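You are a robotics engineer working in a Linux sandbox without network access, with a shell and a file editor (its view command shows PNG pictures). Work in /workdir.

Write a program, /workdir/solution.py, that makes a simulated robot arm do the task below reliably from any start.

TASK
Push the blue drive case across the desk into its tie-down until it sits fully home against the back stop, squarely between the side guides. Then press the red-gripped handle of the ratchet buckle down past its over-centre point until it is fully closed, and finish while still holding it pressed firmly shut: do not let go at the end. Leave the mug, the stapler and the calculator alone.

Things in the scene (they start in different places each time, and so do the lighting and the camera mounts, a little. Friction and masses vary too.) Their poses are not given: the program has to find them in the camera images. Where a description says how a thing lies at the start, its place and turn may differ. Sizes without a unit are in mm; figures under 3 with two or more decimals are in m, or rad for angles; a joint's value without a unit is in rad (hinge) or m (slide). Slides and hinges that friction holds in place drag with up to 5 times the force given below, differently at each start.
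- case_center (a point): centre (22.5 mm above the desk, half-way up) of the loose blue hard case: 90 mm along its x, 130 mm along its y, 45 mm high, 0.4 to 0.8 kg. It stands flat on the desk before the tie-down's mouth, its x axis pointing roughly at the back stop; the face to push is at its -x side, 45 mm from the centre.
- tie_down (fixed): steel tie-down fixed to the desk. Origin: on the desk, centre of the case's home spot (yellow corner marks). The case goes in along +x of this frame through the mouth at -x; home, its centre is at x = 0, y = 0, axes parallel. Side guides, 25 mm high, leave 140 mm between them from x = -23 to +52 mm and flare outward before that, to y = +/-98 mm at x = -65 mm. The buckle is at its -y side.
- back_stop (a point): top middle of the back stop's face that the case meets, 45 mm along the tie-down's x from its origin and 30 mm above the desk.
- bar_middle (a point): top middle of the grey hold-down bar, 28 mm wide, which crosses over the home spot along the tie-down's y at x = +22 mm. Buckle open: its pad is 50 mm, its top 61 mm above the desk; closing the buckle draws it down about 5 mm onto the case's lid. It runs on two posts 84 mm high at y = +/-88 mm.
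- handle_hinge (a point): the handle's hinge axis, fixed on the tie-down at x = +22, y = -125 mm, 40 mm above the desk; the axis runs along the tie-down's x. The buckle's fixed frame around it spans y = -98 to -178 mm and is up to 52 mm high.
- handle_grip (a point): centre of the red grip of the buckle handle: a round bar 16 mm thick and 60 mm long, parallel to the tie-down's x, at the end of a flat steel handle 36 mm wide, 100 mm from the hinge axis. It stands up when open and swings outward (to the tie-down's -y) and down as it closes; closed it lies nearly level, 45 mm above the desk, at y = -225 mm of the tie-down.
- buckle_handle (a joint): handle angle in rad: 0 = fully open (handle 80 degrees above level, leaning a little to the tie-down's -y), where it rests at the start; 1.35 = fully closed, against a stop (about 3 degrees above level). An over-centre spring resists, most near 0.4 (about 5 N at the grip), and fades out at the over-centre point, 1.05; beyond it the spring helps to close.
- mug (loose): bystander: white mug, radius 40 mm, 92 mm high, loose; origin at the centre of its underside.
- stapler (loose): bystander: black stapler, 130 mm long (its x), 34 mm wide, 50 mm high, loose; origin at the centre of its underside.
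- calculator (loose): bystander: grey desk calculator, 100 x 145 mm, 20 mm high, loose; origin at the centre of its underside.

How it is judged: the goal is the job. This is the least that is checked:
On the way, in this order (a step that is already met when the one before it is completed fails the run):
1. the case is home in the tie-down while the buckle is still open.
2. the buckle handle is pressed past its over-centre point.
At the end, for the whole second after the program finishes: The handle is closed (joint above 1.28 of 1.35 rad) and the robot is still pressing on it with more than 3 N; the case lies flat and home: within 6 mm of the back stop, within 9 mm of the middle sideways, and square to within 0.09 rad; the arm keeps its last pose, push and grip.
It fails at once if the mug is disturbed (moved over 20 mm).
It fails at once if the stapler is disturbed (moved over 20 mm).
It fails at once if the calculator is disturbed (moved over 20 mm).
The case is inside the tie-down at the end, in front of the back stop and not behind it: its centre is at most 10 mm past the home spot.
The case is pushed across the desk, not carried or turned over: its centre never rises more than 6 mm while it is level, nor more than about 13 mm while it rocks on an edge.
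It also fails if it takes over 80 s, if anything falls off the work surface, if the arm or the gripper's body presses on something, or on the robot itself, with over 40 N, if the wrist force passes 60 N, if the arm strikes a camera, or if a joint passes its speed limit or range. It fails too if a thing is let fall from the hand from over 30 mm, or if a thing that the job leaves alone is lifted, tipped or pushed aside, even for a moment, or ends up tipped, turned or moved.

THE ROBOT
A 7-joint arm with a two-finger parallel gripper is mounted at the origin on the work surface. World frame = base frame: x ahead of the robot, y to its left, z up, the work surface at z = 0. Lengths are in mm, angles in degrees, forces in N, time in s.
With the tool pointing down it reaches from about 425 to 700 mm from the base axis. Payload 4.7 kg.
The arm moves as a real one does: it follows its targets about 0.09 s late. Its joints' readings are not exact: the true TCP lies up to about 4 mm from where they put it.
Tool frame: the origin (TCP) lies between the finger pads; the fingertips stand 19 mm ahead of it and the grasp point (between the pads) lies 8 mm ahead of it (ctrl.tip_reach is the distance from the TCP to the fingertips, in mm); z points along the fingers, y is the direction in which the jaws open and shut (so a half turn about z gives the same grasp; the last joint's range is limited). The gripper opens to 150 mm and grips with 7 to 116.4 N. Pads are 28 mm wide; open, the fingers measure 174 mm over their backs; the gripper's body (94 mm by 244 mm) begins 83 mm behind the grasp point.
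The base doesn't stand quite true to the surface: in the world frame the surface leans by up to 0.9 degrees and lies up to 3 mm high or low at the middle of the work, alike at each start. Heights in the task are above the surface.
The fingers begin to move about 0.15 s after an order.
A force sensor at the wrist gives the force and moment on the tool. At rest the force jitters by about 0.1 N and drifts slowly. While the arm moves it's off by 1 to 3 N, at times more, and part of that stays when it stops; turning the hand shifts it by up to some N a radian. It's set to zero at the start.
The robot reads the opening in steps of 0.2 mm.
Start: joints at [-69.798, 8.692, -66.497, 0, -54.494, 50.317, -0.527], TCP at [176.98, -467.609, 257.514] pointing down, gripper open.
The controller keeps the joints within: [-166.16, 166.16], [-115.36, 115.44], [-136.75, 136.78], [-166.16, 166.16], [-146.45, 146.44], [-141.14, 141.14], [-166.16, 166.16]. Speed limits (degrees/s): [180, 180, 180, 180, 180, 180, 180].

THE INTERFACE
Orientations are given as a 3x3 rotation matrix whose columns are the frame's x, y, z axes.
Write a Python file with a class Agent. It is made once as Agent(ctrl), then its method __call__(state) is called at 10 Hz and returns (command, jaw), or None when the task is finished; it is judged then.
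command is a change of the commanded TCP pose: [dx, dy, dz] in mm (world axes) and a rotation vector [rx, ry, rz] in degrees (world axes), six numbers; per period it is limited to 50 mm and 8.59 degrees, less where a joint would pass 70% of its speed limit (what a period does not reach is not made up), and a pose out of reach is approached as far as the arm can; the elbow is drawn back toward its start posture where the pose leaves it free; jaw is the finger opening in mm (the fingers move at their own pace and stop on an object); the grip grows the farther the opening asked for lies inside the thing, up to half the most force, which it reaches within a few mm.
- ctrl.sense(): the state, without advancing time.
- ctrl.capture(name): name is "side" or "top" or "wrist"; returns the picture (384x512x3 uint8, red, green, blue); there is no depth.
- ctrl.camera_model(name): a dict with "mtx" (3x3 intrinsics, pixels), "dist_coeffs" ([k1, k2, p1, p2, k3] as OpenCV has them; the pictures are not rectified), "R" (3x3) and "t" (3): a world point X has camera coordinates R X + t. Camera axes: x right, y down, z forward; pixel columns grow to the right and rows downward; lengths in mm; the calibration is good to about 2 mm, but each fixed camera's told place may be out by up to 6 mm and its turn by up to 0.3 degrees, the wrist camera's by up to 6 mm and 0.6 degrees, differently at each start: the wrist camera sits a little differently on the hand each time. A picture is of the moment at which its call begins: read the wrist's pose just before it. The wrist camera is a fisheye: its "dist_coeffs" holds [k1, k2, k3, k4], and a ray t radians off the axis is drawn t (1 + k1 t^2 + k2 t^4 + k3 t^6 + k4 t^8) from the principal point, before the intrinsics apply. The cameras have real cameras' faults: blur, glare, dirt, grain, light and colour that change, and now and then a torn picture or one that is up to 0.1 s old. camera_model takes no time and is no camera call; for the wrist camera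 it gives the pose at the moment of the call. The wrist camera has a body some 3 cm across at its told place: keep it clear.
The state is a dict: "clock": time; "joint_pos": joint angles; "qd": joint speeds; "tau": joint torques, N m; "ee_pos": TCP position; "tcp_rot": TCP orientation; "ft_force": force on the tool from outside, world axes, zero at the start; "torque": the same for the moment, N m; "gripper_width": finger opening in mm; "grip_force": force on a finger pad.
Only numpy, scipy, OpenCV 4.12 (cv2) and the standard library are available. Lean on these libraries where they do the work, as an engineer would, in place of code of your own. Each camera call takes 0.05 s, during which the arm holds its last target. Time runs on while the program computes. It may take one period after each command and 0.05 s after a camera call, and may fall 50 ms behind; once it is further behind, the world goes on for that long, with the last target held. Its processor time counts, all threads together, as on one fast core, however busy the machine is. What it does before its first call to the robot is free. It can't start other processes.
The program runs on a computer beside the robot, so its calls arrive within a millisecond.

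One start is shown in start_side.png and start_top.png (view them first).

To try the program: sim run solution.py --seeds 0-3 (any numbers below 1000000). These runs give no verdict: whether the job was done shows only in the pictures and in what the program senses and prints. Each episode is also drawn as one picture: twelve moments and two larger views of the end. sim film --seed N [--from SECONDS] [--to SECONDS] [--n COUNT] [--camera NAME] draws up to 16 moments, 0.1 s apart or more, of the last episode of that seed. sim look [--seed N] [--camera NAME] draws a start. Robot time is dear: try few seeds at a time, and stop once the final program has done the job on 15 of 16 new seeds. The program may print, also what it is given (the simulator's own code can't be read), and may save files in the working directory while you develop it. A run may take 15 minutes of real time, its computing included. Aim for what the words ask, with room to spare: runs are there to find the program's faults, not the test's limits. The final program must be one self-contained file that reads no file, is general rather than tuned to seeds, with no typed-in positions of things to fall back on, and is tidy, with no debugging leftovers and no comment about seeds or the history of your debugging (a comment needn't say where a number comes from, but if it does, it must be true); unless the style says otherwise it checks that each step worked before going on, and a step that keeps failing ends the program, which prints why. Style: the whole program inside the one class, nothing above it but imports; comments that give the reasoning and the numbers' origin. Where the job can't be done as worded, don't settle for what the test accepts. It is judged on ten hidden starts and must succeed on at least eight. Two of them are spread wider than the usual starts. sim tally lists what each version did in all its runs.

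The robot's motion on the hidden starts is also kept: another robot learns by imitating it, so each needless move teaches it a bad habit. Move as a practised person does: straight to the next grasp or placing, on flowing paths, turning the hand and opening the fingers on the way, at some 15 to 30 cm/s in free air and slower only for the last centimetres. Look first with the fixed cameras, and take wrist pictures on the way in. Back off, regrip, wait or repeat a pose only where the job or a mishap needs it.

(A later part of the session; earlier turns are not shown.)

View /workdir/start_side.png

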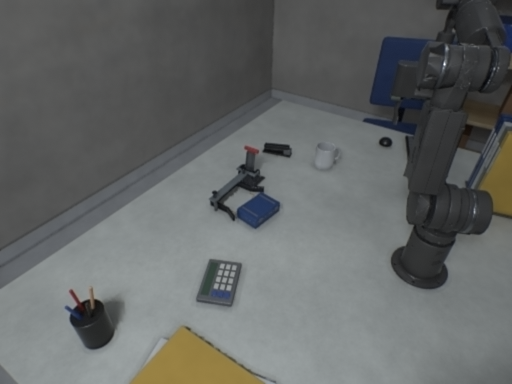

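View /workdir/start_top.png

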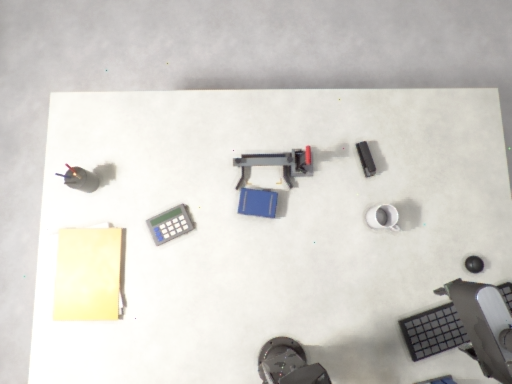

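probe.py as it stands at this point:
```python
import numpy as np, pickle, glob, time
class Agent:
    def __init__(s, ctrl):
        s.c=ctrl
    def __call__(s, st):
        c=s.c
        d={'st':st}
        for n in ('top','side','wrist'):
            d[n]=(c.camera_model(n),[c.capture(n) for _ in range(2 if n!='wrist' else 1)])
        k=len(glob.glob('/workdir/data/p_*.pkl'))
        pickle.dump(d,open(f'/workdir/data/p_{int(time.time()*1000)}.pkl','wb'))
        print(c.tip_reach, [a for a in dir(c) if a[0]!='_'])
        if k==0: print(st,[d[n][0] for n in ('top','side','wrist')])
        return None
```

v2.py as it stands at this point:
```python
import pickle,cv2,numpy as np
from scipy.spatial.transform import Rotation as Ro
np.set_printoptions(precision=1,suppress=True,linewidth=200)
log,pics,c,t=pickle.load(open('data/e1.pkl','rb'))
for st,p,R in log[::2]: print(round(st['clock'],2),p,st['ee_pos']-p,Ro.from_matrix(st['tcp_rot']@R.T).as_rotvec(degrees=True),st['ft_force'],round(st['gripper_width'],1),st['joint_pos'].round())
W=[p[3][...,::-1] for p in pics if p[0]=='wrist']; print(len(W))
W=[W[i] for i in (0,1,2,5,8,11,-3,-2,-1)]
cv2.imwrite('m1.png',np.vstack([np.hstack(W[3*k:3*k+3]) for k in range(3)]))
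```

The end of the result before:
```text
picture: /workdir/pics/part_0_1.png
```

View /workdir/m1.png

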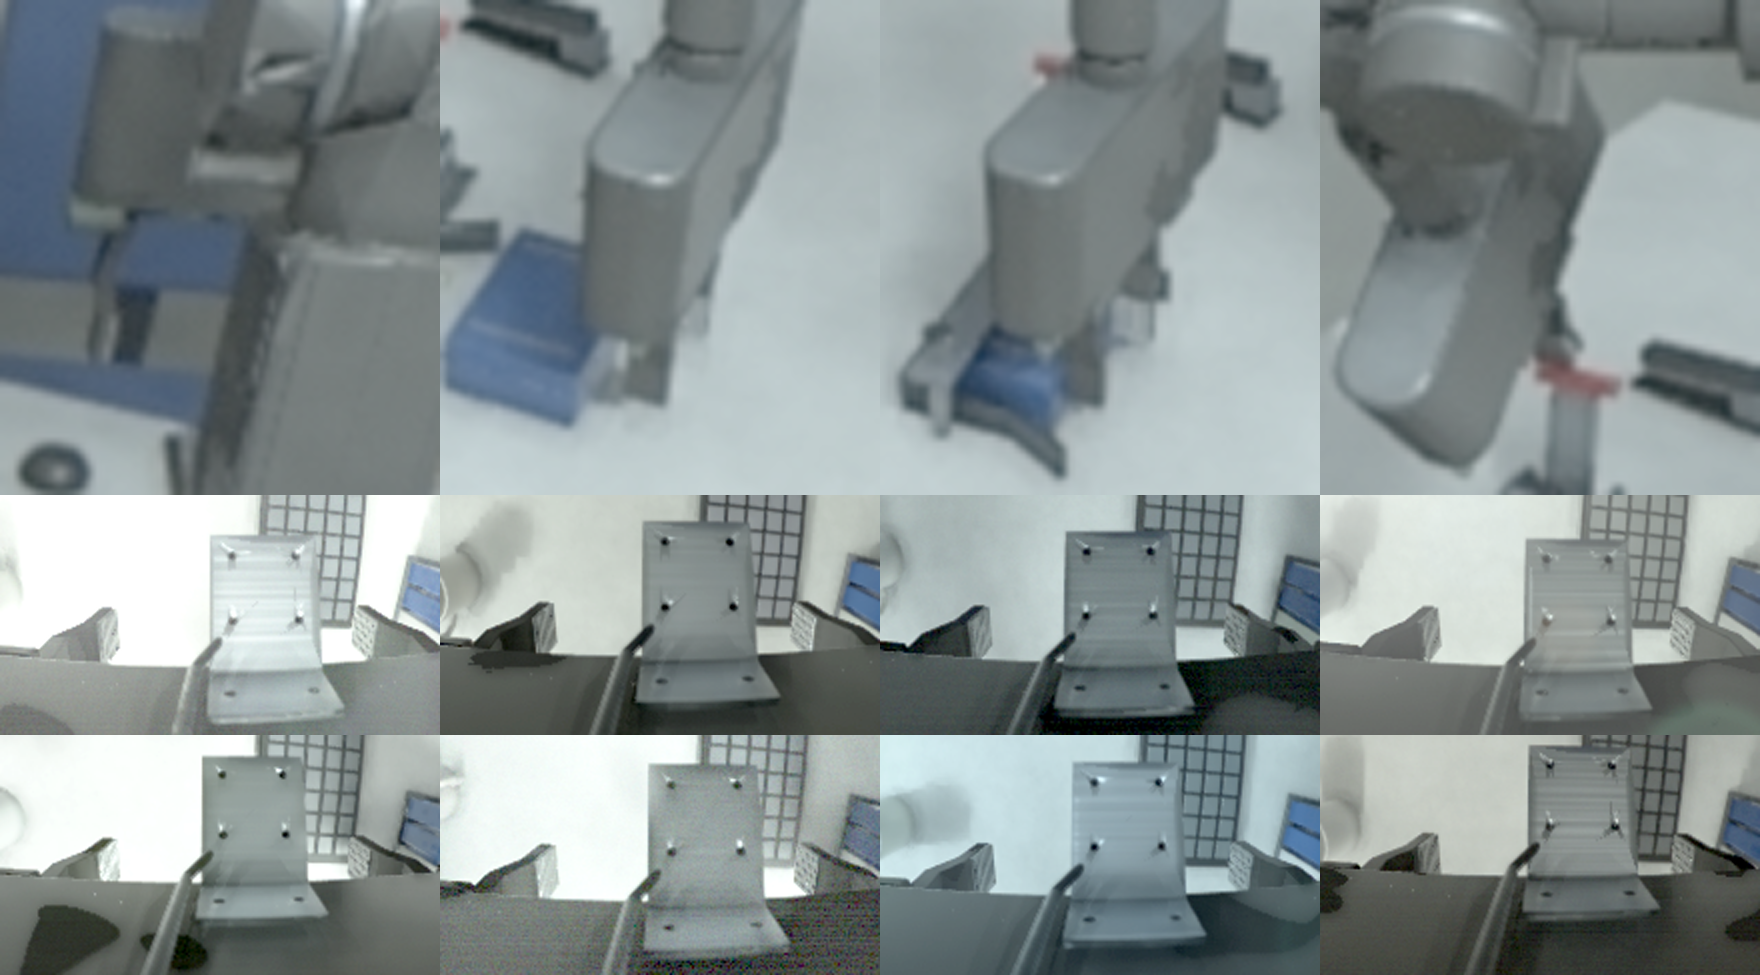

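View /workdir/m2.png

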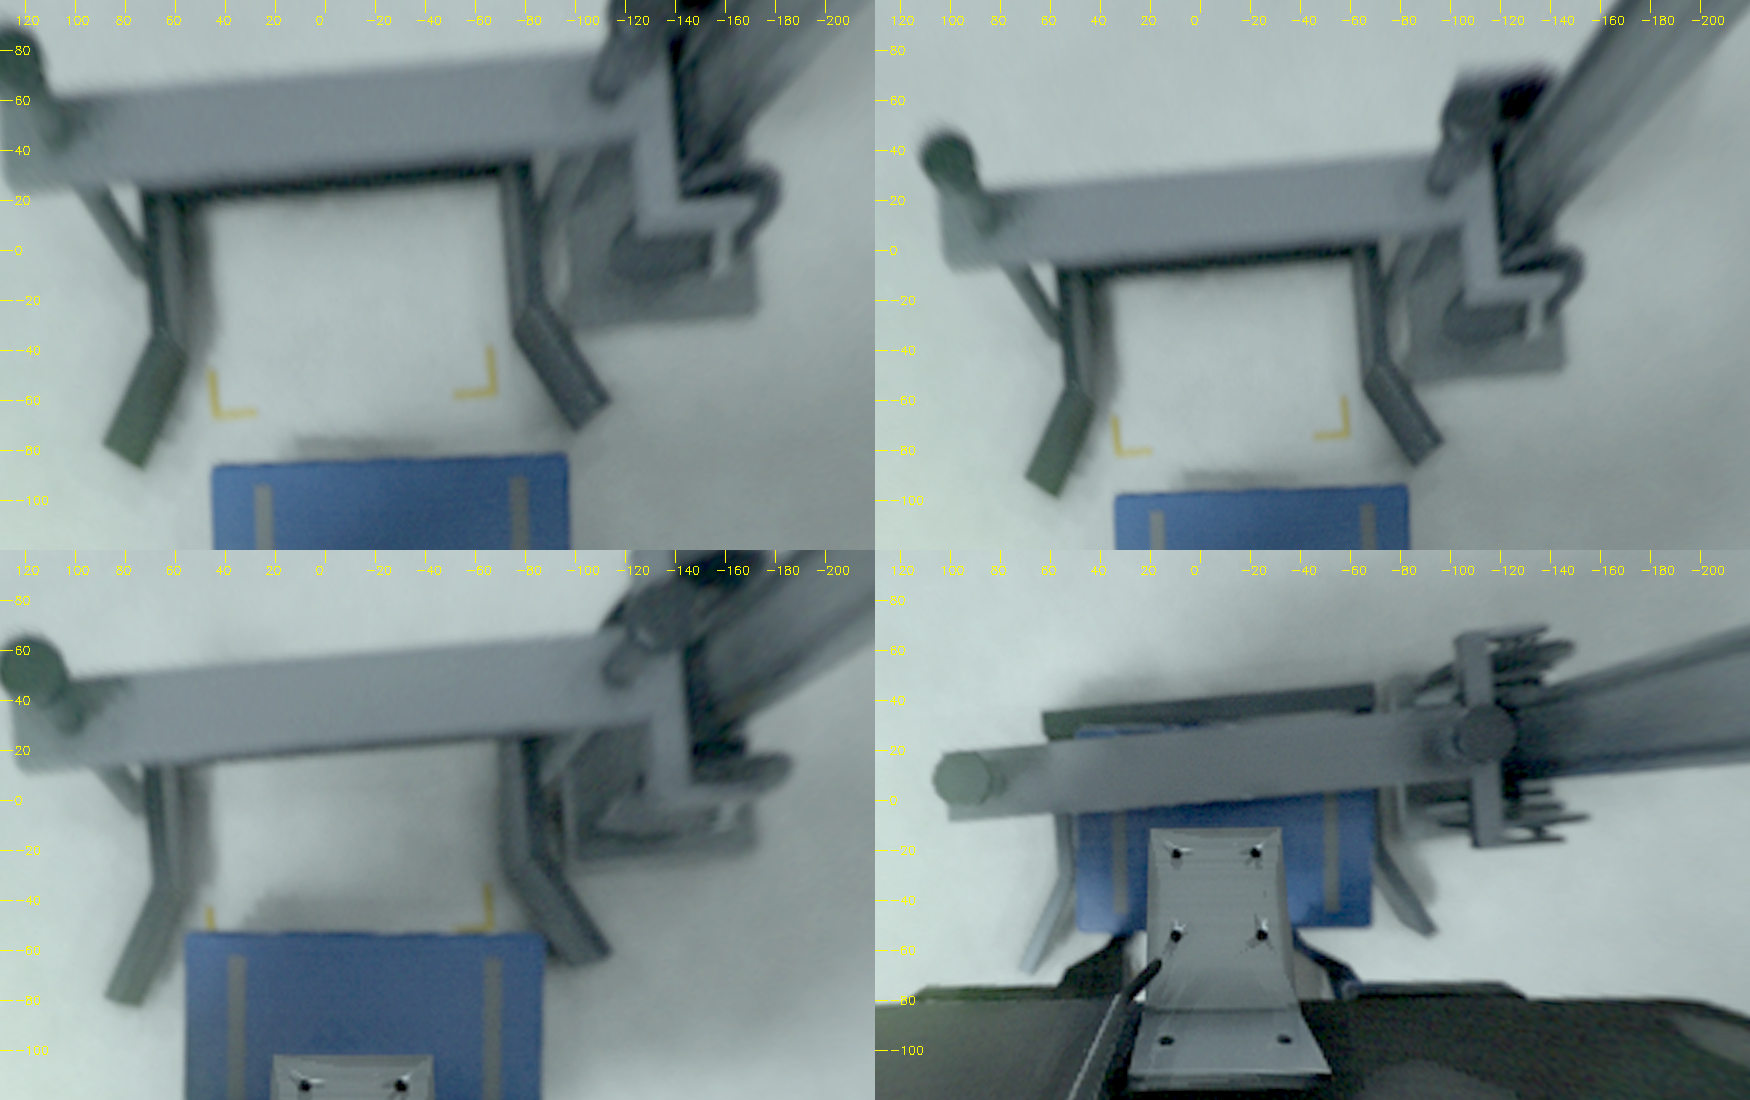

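```bash
cd /workdir; cat > vis.py <<'E'
import cv2
import numpy as np
from scipy.ndimage import maximum_filter1d
from scipy.spatial.transform import Rotation


class Agent:
    TIE, CASE, DESK, SHOT = slice(0, 3), slice(3, 6), slice(6, 9), slice(9, 13)
    MOUNT = {"wrist": slice(13, 19), "top": slice(19, 25), "side": slice(25, 31)}
    DARK, BLUE, RED = 0, 1, 2
    HINGE = np.array([22.0, -125.0, 40.0])
    OPEN = np.radians(80.0)
    TH=6.; BS=(10,76); BAR=(100,6); PL=(-22,66,4)

    def __init__(self, ctrl):
        self.ctrl = ctrl
        cv2.setNumThreads(1)
        self.build_model()
        self.reset_estimate()

    @staticmethod
    def turn(axis, angle):
        return Rotation.from_euler(axis, angle).as_matrix()

    def grip_at(self, elevation):
        return self.HINGE + 100.0 * np.array([0.0, -np.cos(elevation), np.sin(elevation)])

    def build_model(self):
        I = np.eye(3); th=self.TH
        lean = self.turn("x", np.pi / 2 - self.OPEN)
        grip = self.grip_at(self.OPEN)
        parts = [((0, 0, 22.5), (90, 130, 45), I, self.BLUE),
                 (grip, (60, 14, 14), lean, self.RED),
                 ((22, (self.BAR[0]-100)/2, 61-self.BAR[1]/2), (28, 100+self.BAR[0], self.BAR[1]), I, self.DARK),
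                 ((45+self.BS[0]/2, 0, 15), (self.BS[0], 2*self.BS[1], 30), I, self.DARK),
                 (((self.PL[0]+self.PL[1])/2, -138, self.PL[2]/2), (self.PL[1]-self.PL[0], 80, self.PL[2]), I, self.DARK),
                 ((22, 0, 53), (26, 124, 6), I, None),
                 ((22, -126, 33), (76, 56, 58), I, None),
                 ((grip + self.HINGE) / 2 - lean[:,2]*6, (36, 6, 88), lean, None)]
        for side in (1, -1):
            flare = self.turn("z", -side * np.arctan2(28, 42))
            parts += [((14.5, side * (70+th/2), 12.5), (75, th, 25), I, self.DARK),
                      ((-44, side * 84, 12.5) + side * th/2 * flare[:, 1], (50.5, th, 25), flare, self.DARK),
                      ((22, side * 88, 42), (10, 10, 84), I, None),
                      ((22, side * 88, 81), (18, 18, 6), I, None)]
        self.box_centre, size, self.box_axes = (np.array([p[i] for p in parts], float) for i in range(3))
        self.box_half = size / 2
        rows = []
        for k, (centre, _, axes, colour) in enumerate(parts):
            for along in range(3 if colour is not None else 0):
                half = self.box_half[k]
                a, b = (along + 1) % 3, (along + 2) % 3
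                count = int(2 * half[along] / 6)
                for t in (np.arange(count) - (count - 1) / 2) * 5.5:
                    for sa, sb in ((1, 1), (1, -1), (-1, 1), (-1, -1)):
                        na, nb = sa * axes[:, a], sb * axes[:, b]
                        point = centre + t * axes[:, along] + half[a] * na + half[b] * nb
                        rows.append(np.r_[point, axes[:, along], na, nb, colour,k])
        self.samples = np.array(rows)

    def reset_estimate(self):
        deg = np.radians(1.0)
        self.x = np.zeros(31)
        self.cov = np.diag(np.r_[[30, 30, 0.2] * 2, 3, 0.5 * deg, 0.5 * deg, 0.7, 0.7, 0.7, 0.04,
                                 [3] * 3, [0.35 * deg] * 3, ([4] * 3 + [0.2 * deg] * 3) * 2] ** 2)

    def place(self, x, body, points):
        """points (n,3) of a body in the world, for states x (k,31) -> (k,n,3)"""
        px, py, yaw = x[:, body].T[..., None]
        z0, sx, sy = x[:, self.DESK].T[..., None]
        c, s = np.cos(yaw), np.sin(yaw)
        u, v, w = points.T
        X, Y = px + c * u - s * v, py + s * u + c * v
        return np.stack([X - sx * w, Y - sy * w, w + z0 + sx * (X - 560) + sy * Y], -1)

    @staticmethod
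    def to_pixels(cam, X):
        d, K = cam["dist_coeffs"], cam["mtx"]
        if len(d) == 4:
            r = np.hypot(X[..., 0], X[..., 1]) + 1e-9
            t = np.arctan2(r, X[..., 2])
            xy = X[..., :2] * (t * np.polyval([*d[::-1], 1], t * t) / r)[..., None]
        else:
            x, y = X[..., 0] / X[..., 2], X[..., 1] / X[..., 2]
            r2 = x * x + y * y
            k = np.polyval([d[4], d[1], d[0], 1], r2)
            xy = np.stack([x * k + 2 * d[2] * x * y + d[3] * (r2 + 2 * x * x),
                           y * k + 2 * d[3] * x * y + d[2] * (r2 + 2 * y * y)], -1)
        return xy * [K[0, 0], K[1, 1]] + K[:2, 2]

    def project(self, pic, x, points, on_case):
        P = np.where(on_case[:, None], self.place(x, self.CASE, points), self.place(x, self.TIE, points))
        cam = pic["cam"]
        shot, mount = x[:, None, self.SHOT], x[:, None, self.MOUNT[pic["name"]]]
        X = (P + shot[..., :3]) @ cam["R"].T + cam["t"] + mount[..., :3]
        spin = mount[..., 3:] + shot[..., 3:] * pic["spin"]
        return self.to_pixels(cam, X + np.cross(spin, X) + shot[..., 3:] * pic["velocity"])

    def prepare(self, name, cam, image, velocity=np.zeros(3), spin=np.zeros(3)):
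        desk = np.median(image[100:200:4, 130:390:4].reshape(-1, 3), 0) + 1.0
        mix = np.array([[-1 / 3, -1 / 3, -1 / 3], [-1.5, 0, 1.5], [1.5, -1.5, 0]]) / desk
        maps = cv2.GaussianBlur(cv2.transform(image.astype(np.float32), mix), (0, 0), 0.7)
        return {"name": name, "cam": cam, "maps": maps, "velocity": velocity, "spin": spin,'image':image}

    def outline(self, pic, x):
        cam = pic["cam"]
        eye = -cam["R"].T @ cam["t"]
        S = self.samples
        frames = [(self.turn("z", x[b][2]), np.r_[x[b][:2], x[6]]) for b in (self.TIE, self.CASE)]
        Rs, os = (np.array(v) for v in zip(*frames))
        body = (S[:, 12] == self.BLUE).astype(int)
        eyes = np.einsum("bji,bj->bi", Rs, eye - os)
        view = eyes[body] - S[:, :3]
        keep = (view * S[:, 6:9]).sum(1) * (view * S[:, 9:12]).sum(1) < 0
        S, view, body = S[keep], view[keep], body[keep]
        out = np.cross(view, S[:, 3:6])
        out *= (np.sign((out * (S[:, 6:9] + S[:, 9:12])).sum(1)) / np.linalg.norm(out, axis=1))[:, None]
        ray = np.einsum("nij,nj->ni", Rs[body], 3 * out - view)
        owner = (np.arange(len(self.box_half)) == 0).astype(int)
        start = np.einsum("bji,bj->bi", self.box_axes, eyes[owner] - self.box_centre)[:, None]
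        step = 1 / (ray @ (Rs[owner] @ self.box_axes) + 1e-9)
        t0, t1 = (-self.box_half[:, None] - start) * step, (self.box_half[:, None] - start) * step
        enter, leave = np.minimum(t0, t1).max(-1), np.maximum(t0, t1).min(-1)
        clear = ~((enter < leave) & ((enter < 1) | (S[:, 12] == self.DARK))).any(0)
        points, on_case = S[:, :3], body == 1
        uv, ahead, outside = self.project(pic, x[None], np.r_[points, points + S[:, 3:6], points + out], np.tile(on_case, 3)).reshape(3, -1, 2)
        normal = (ahead - uv) @ [[0, 1], [-1, 0]]
        normal *= (np.sign((normal * (outside - uv)).sum(1)) / (np.linalg.norm(normal, axis=1)+1e-9))[:, None]
        u, v = uv.T
        clear &= (u > 15) & (u < 497) & (v > 15) & (v < 369)
        if pic["name"] == "wrist":
            clear &= (v < 212) & ((v < 150) | (abs(u - 283) > 45)) & (np.hypot(u - 270, v - 195) < 215)
        self.part=S[clear,13]
        return points[clear], S[clear, 12].astype(int), uv[clear], normal[clear]

    def edges(self, pic, x):
        points, colour, uv, normal = self.outline(pic, x)
        on_case = colour == self.BLUE
        h = 1e-4
        moved = self.project(pic, x + h * np.eye(len(x)), points, on_case)
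        jac = ((moved - uv) * normal).sum(-1).T / h
        offsets = np.arange(-24.5, 24.6, 0.5)
        grid = (uv[:, None] + offsets[:, None] * normal[:, None]).astype(np.float32)
        line = cv2.remap(pic["maps"], grid, None, cv2.INTER_LINEAR)[np.arange(len(uv)), :, colour]
        fall = np.maximum(line[:, :-2] - line[:, 2:], 0)
        fall = np.where((colour == self.DARK)[:, None], fall / (0.3 + abs(line[:, 1:-1])), fall)
        self.dbg=uv,normal
        return jac, fall / (fall + 0.1), on_case

    def search(self, jac, strength, body, reach, swing):
        d, a = np.arange(-reach, reach + 1, 3.0), np.radians(np.arange(-swing, swing + 1, 2.0))
        moves = np.stack(np.meshgrid(d, d, a), -1).reshape(-1, 3)
        index = np.clip(np.rint(2 * moves @ jac[:, body].T).astype(int) + 48, 0, 96)
        score = maximum_filter1d(strength, 3, axis=1)[np.arange(len(jac)), index].mean(1)
        return moves[score.argmax()], score.max()

    def update(self, pic, reach=12, swing=4):
        x, cov = self.x.copy(), self.cov.copy()
        x[self.SHOT] = cov[self.SHOT] = cov[:, self.SHOT] = 0
        cov[self.SHOT, self.SHOT] = np.diag([0.7, 0.7, 0.7, 0.04]) ** 2
        jac, strength, on_case = self.edges(pic, x)
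        shift = np.zeros(len(jac))
        for body, own in ((self.TIE, ~on_case), (self.CASE, on_case)):
            if own.sum() >= 10:
                shift[own] = jac[own][:, body] @ self.search(jac[own], strength[own], body, reach, swing)[0]
        offsets, rows = np.arange(-24, 24.1, 0.5), np.arange(len(jac))
        prior = np.linalg.inv(cov)
        for window in (4.0, 3.0, 2.0, 1.5):
            k = np.clip((strength * np.exp(-0.5 * ((offsets - shift[:, None]) / window) ** 2)).argmax(1), 2, 94)
            near = k[:, None] + np.arange(-2, 3)
            w = strength[rows[:, None], near] ** 3 + 1e-9
            found = (w * offsets[near]).sum(1) / w.sum(1)
            weight = strength[rows, k] / (1 + ((found - shift) / (0.5 * window)) ** 2)
            info = prior + (jac.T * weight) @ jac / 1.2 ** 2
            change = np.linalg.solve(info, jac.T @ (weight * found) / 1.2 ** 2)
            shift = jac @ change
        good = (abs(found - shift) < 1.3) & (strength[rows, k] > 0.25)
        match = [good[own].sum() / max(own.sum(), 15) for own in (~on_case, on_case)]
        self.dbg+=(shift,found,good,self.part,change)
        if min(match) > 0.4:
            self.x, self.cov = x + change, np.linalg.inv(info)
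        return match

    def locate(self, pics):
        gx, gy = np.meshgrid(np.arange(280.0, 880, 4), np.arange(-450.0, 450, 4))
        def blob(colour, z, blur, allowed=True):
            P = np.stack([gx, gy, np.full_like(gx, z)], -1)
            total = 0
            for p in pics:
                uv = self.to_pixels(p["cam"], P @ p["cam"]["R"].T + p["cam"]["t"]).astype(np.float32)
                plan = cv2.remap(p["maps"], uv, None, cv2.INTER_LINEAR)[..., colour]
                plan = cv2.GaussianBlur(plan, (0, 0), blur / 4) - cv2.blur(plan, (blur*2+1, blur*2+1))
                total = total + np.sqrt(np.maximum(plan, 0))
            k = (total * allowed).argmax()
            return np.array([gx.flat[k], gy.flat[k]])
        case = blob(self.BLUE, 22.5, 30)
        grip_local = self.grip_at(self.OPEN)
        grip = blob(self.RED, grip_local[2], 12, np.hypot(gx - case[0], gy - case[1]) < 350)
        best = {}
        for yaw in np.radians(np.arange(-48, 49, 12)):
            x = self.x.copy()
            x[self.TIE] = [*(grip - (self.turn("z", yaw) @ grip_local)[:2]), yaw]
            x[self.CASE] = [*case, yaw]
            jac, strength, on_case = self.edges(pics[0], x)
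            for k, (body, own) in enumerate(((self.TIE, ~on_case), (self.CASE, on_case))):
                move, score = self.search(jac[own], strength[own], body, 18, 6)
                if score > best.get(k, (0,))[0]:
                    best[k] = score, x[body] + move
        self.x[self.TIE], self.x[self.CASE] = best[0][1], best[1][1]
        return [self.update(p) for p in pics]
E
cat > t1.py <<'E'
import pickle,cv2,numpy as np,glob,time
from vis import Agent
np.set_printoptions(precision=2,suppress=True,linewidth=200)
def draw(a,im,sc,size):
    uv,n,shift,found,good,part,ch=a.dbg
    c=(uv.min(0)+uv.max(0))/2; o=c-np.array(size)/2/sc
    M=np.array([[sc,0,-o[0]*sc],[0,sc,-o[1]*sc]])
    I=cv2.warpAffine((255*(im[...,::-1]/255.)**.7).astype(np.uint8),M,size,flags=2)
    for p,g in zip((uv+n*shift[:,None]-o)*sc,good): cv2.circle(I,tuple(np.rint(p).astype(int)),1,(0,255,0) if g else (0,0,255),-1)
    return I
def rel(a):
    t,c=a.x[:3],a.x[3:6]; return a.turn('z',t[2]).T@(c-t)*[1,1,57.3]
if __name__=='__main__':
    out=[]
    for f in sorted(glob.glob('data/p_*.pkl')):
        d=pickle.load(open(f,'rb')); a=Agent(None); t0=time.process_time()
        P=[a.prepare(n,d[n][0],d[n][1][0]) for n in ('top','side')]
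        m=a.locate(P); print(np.array(m).ravel(),a.x[:3]*[1,1,57.3],rel(a),time.process_time()-t0)
        for p in P: a.update(p); out.append(draw(a,p['image'],3.5,(450,380)))
    cv2.imwrite('m1.png',np.vstack([np.hstack(out[4*k:4*k+4]) for k in range(4)]))
    log,pics,c,t=pickle.load(open('data/e1.pkl','rb')); a=Agent(None)
    a.locate([a.prepare(p[0],p[2],p[3]) for p in pics[:2]]); print(a.x[:9]); out=[]
    for i,p in enumerate([p for p in pics if p[0]=='wrist']):
        if 3<=i<=16:
            R=p[1]['tcp_rot']; q=p[1]['ee_pos']-R[:,0]*59; a.x[3:5]=q[:2]
            a.cov[3:6,3:6]+=np.diag([5,5,.05])**2
        t0=time.process_time(); m=a.update(a.prepare(p[0],p[2],p[3])); dt=time.process_time()-t0
        print(i,np.array(m),a.x[:3]*[1,1,57.3],rel(a),a.x[6:9]*[1,57.3,57.3],a.x[13:19]*[1,1,1,57,57,57],p[1]['tcp_rot'].T@(np.r_[a.x[3:5],0]-p[1]['ee_pos']),round(dt,3))
        if i in(0,1,2,8,12,16,17,18): out.append(draw(a,p[3],3,(850,470)))
    cv2.imwrite('m2.png',np.vstack([np.hstack(out[2*k:2*k+2]) for k in range(4)]))
E
OMP_NUM_THREADS=1 OPENBLAS_NUM_THREADS=1 python3 t1.py
```

View /workdir/m1.png

View /workdir/m2.png

```text
[0.83 1.   0.98 1.  ] [659.93   9.86 -11.74] [-116.76   40.94    7.9 ] 0.07043581300000001
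[0.94 1.   0.89 0.9 ] [575.99 -68.87   1.97] [-131.64   -7.17  -11.71] 0.06848003400000002
[0.89 1.   0.99 1.  ] [567.14  36.99  10.41] [-127.66   -7.31   -2.06] 0.06467080500000011
[0.85 1.   0.98 1.  ] [576.88 144.82  -9.08] [-121.56   24.72  -15.21] 0.061071636999999956
[0.84 1.   0.94 0.94] [638.51  64.59  -9.81] [-120.06  -14.06  -11.35] 0.05814204700000003
[0.93 1.   0.99 1.  ] [646.06   2.21  -2.76] [-112.08   12.78   -5.47] 0.06150454599999999
[0.92 1.   0.94 0.92] [620.56 208.47  -6.01] [-126.78   39.07   10.53] 0.058818488
[0.92 1.   0.99 1.  ] [621.5   25.48  -5.07] [-133.25  -11.73  -15.85] 0.06412409600000002
[567.15  36.95   0.18 442.89   6.69   0.15  -0.79   0.     0.  ]
0 [0.87 1.  ] [567.06  37.    10.51] [-128.54   -7.37   -2.22] [0.74 0.39 0.13] [-0.27  1.15 -2.7   0.23 -0.01 -0.12] [-74.44  -0.64 210.26] 0.005
1 [0.86 1.  ] [567.1   36.77  10.54] [-128.79   -7.61   -2.3 ] [0.28 0.51 0.13] [-0.29  1.29 -2.16  0.31  0.01 -0.21] [-74.75  -0.49 111.16] 0.005
2 [0.91 1.  ] [567.65  36.86  10.58] [-128.8    -7.68   -2.5 ] [0.25 0.98 0.11] [-0.64  1.39 -1.96  0.38  0.05 -0.17] [-76.87  -0.5   46.76] 0.006
3 [0.91 0.47] [567.89  36.85  10.58] [-155.88   -6.4    -2.68] [0.25 1.15 0.1 ] [-0.74  1.39 -1.91  0.38  0.05 -0.16] [-50.27  -1.01  42.39] 0.005
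4 [0.88 1.  ] [568.02  36.81  10.57] [-128.69   -7.78   -3.03] [0.33 1.28 0.06] [-0.82  1.41 -1.89  0.39  0.06 -0.15] [-58.3   -2.23  45.91] 0.005
5 [0.86 1.  ] [567.99  36.8   10.57] [-123.89   -7.22   -4.29] [0.35 1.34 0.05] [-0.87  1.44 -1.85  0.41  0.06 -0.14] [-54.58  -5.4   45.76] 0.005
6 [0.85 1.  ] [568.    36.77  10.56] [-113.85   -4.83   -4.73] [0.39 1.4  0.04] [-0.91  1.46 -1.83  0.42  0.06 -0.14] [-54.35  -5.33  45.98] 0.005
7 [0.84 1.  ] [568.08  36.68  10.56] [-104.6    -1.86   -5.03] [0.42 1.44 0.03] [-0.96  1.45 -1.85  0.42  0.06 -0.15] [-54.06  -5.44  46.16] 0.005
8 [0.83 1.  ] [568.19  36.6   10.55] [-94.74   2.2   -5.24] [0.43 1.48 0.02] [-1.06  1.43 -1.85  0.41  0.07 -0.16] [-54.29  -6.13  46.14] 0.005
9 [0.84 1.  ] [568.34  36.49  10.55] [-83.62   5.04  -4.95] [0.45 1.53 0.03] [-1.15  1.41 -1.87  0.39  0.07 -0.17] [-53.88  -5.98  46.05] 0.005
10 [0.78 1.  ] [568.63  36.27  10.52] [-68.89   3.96  -5.05] [0.48 1.59 0.04] [-1.28  1.35 -1.97  0.35  0.07 -0.21] [-53.62  -5.96  46.07] 0.005
11 [0.67 1.  ] [568.85  36.13  10.5 ] [-54.34   2.13  -4.91] [0.49 1.61 0.03] [-1.39  1.29 -2.02  0.31  0.08 -0.23] [-53.46  -6.18  46.15] 0.005
12 [0.8 1. ] [568.95  35.99  10.46] [-38.08   1.17  -5.56] [0.49 1.63 0.02] [-1.42  1.25 -2.07  0.29  0.08 -0.27] [-54.85  -6.01  46.13] 0.004
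13 [0.81 1.  ] [569.06  35.89  10.43] [-22.02   0.18  -4.95] [0.5  1.64 0.01] [-1.43  1.22 -2.13  0.26  0.09 -0.3 ] [-56.06  -5.83  46.16] 0.005
14 [0.79 0.87] [569.23  35.92  10.44] [ 5.58 -1.14 -1.56] [0.55 1.68 0.02] [-1.46  1.19 -2.2   0.21  0.09 -0.29] [-70.11  -4.96  46.41] 0.004
15 [0.82 0.88] [569.42  36.01  10.45] [ 6.57 -0.26 -0.16] [0.57 1.71 0.03] [-1.4   1.2  -2.28  0.17  0.09 -0.29] [-67.33  -4.18  45.89] 0.004
16 [0.84 0.9 ] [569.57  36.07  10.47] [ 6.59 -0.29 -0.36] [0.57 1.73 0.04] [-1.35  1.22 -2.34  0.14  0.08 -0.28] [-67.59  -4.17  45.71] 0.004
17 [0.74 0.66] [569.57  36.12  10.48] [ 6.7  -0.64 -0.44] [0.59 1.73 0.05] [-1.33  1.19 -2.35  0.13  0.08 -0.27] [-81.5   -3.54 140.27] 0.004
18 [0.77 0.13] [569.57  36.12  10.48] [ 6.7  -0.64 -0.44] [0.59 1.73 0.05] [-1.33  1.19 -2.35  0.13  0.08 -0.27] [ 22.   199.07  92.1 ] 0.004
```

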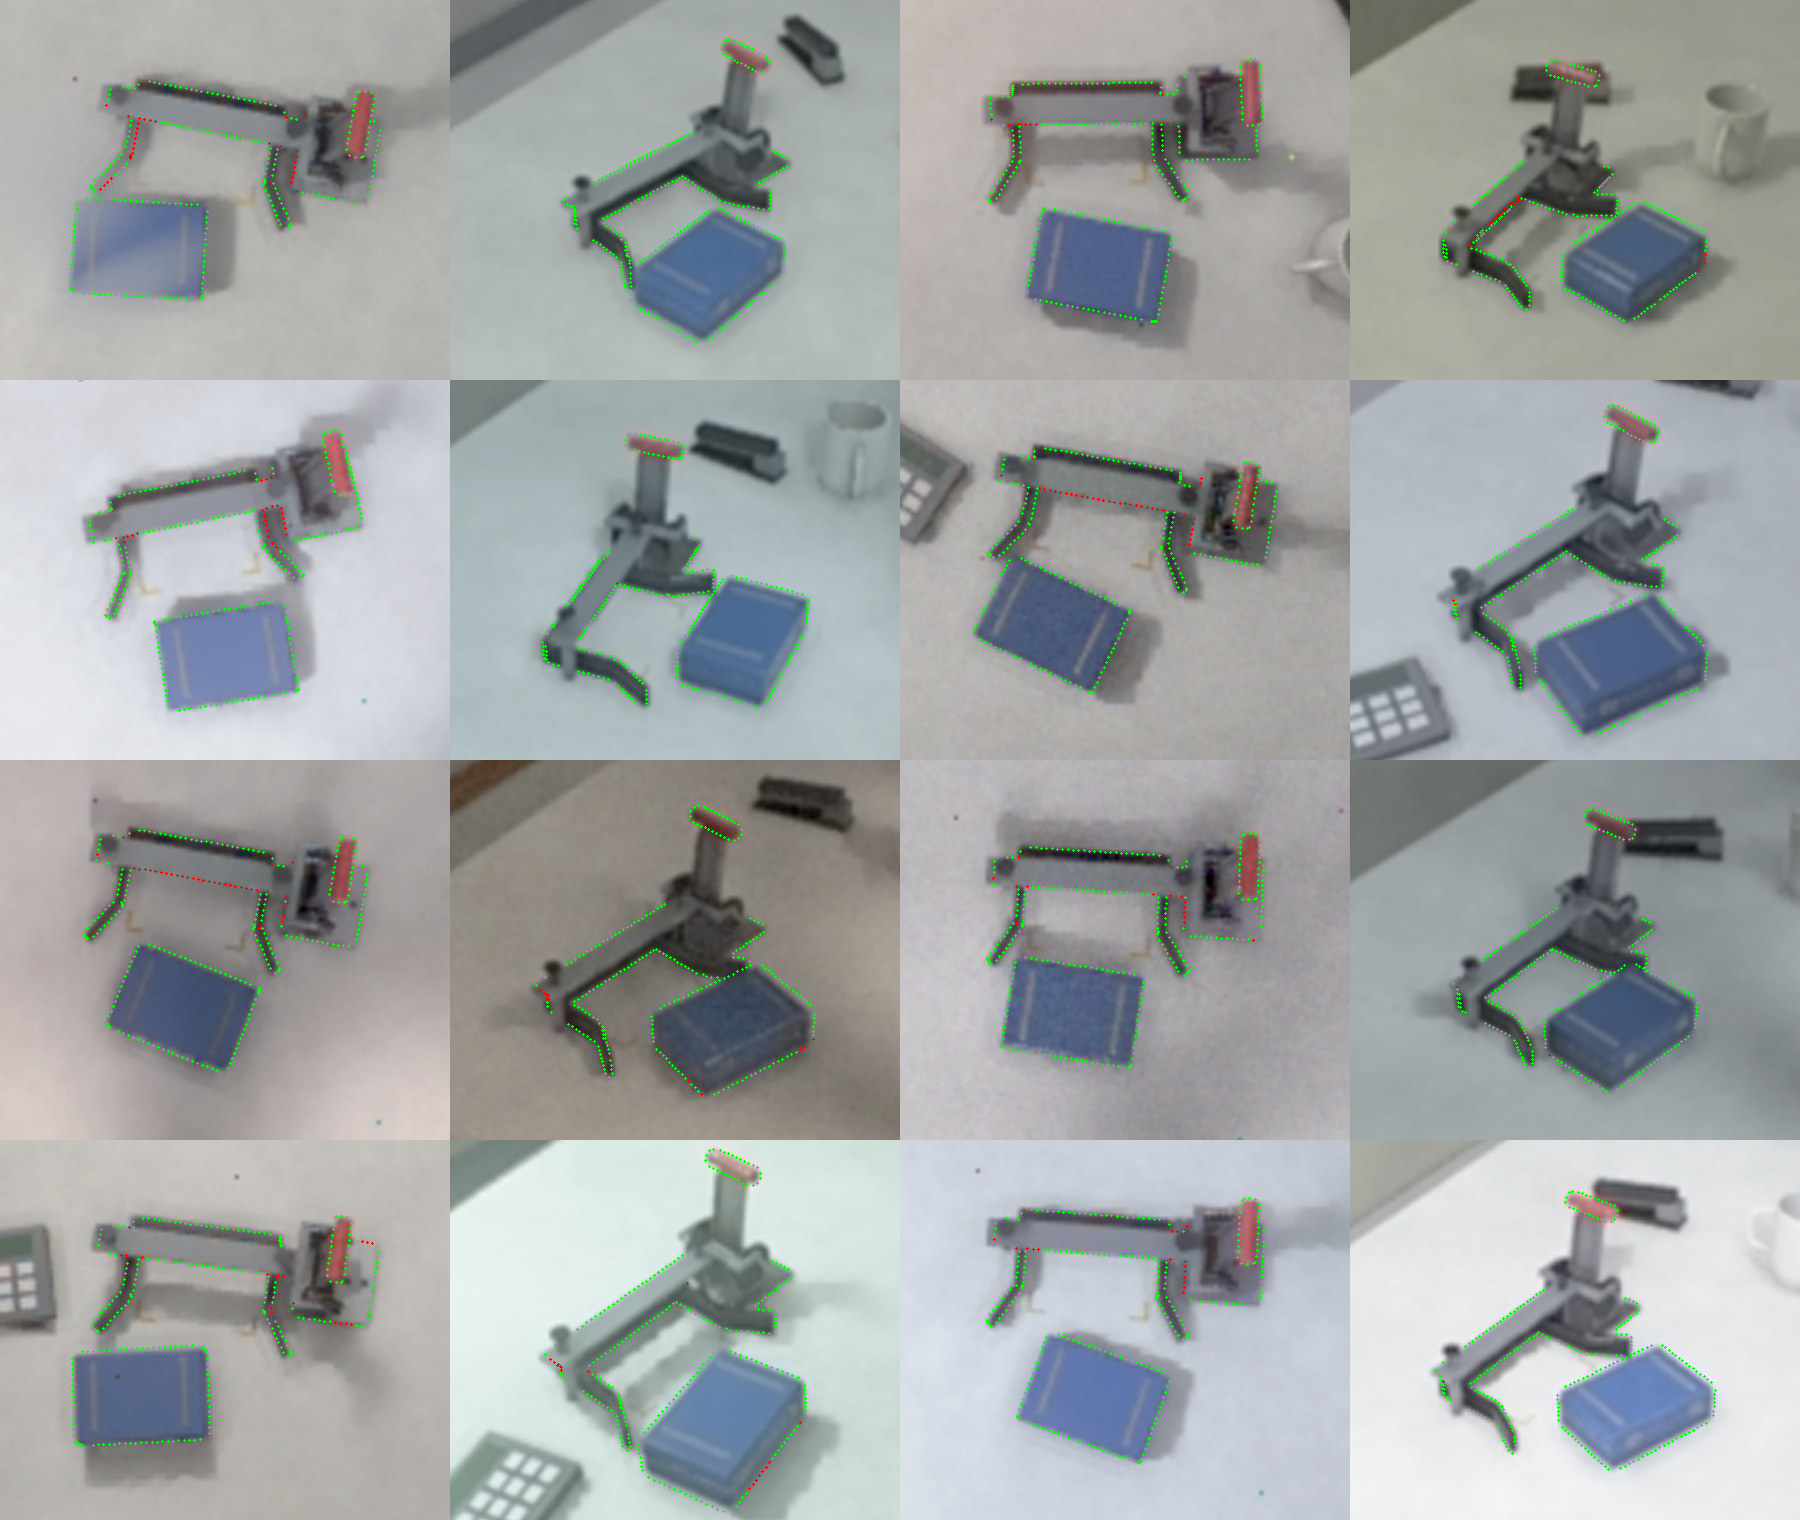

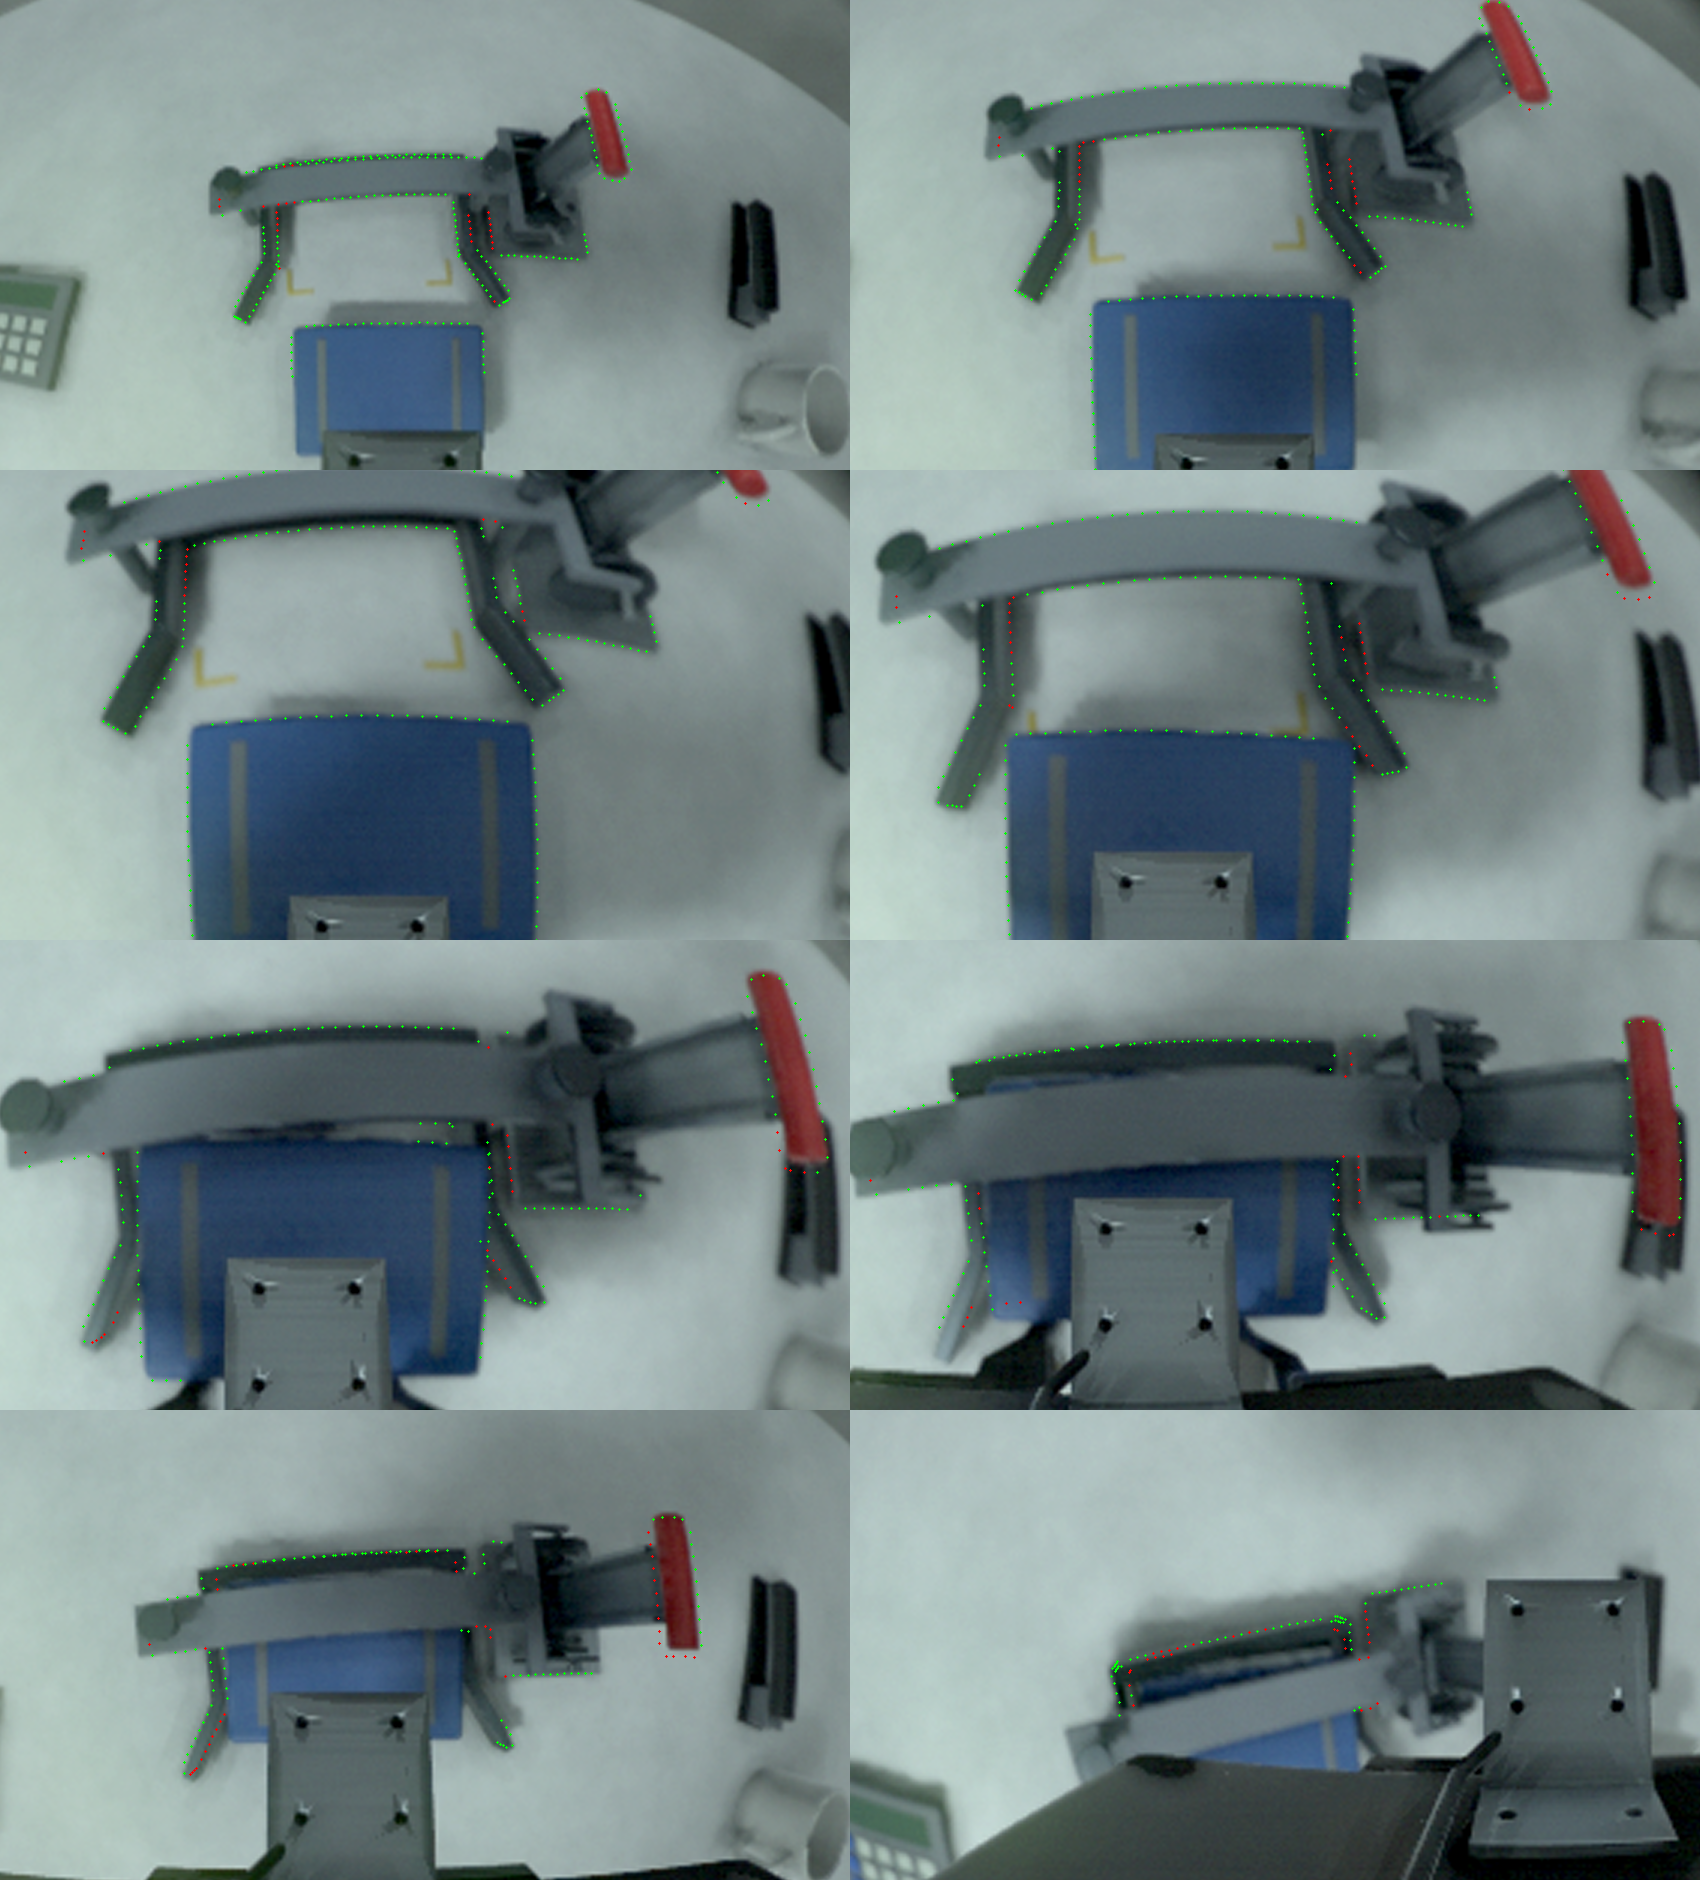

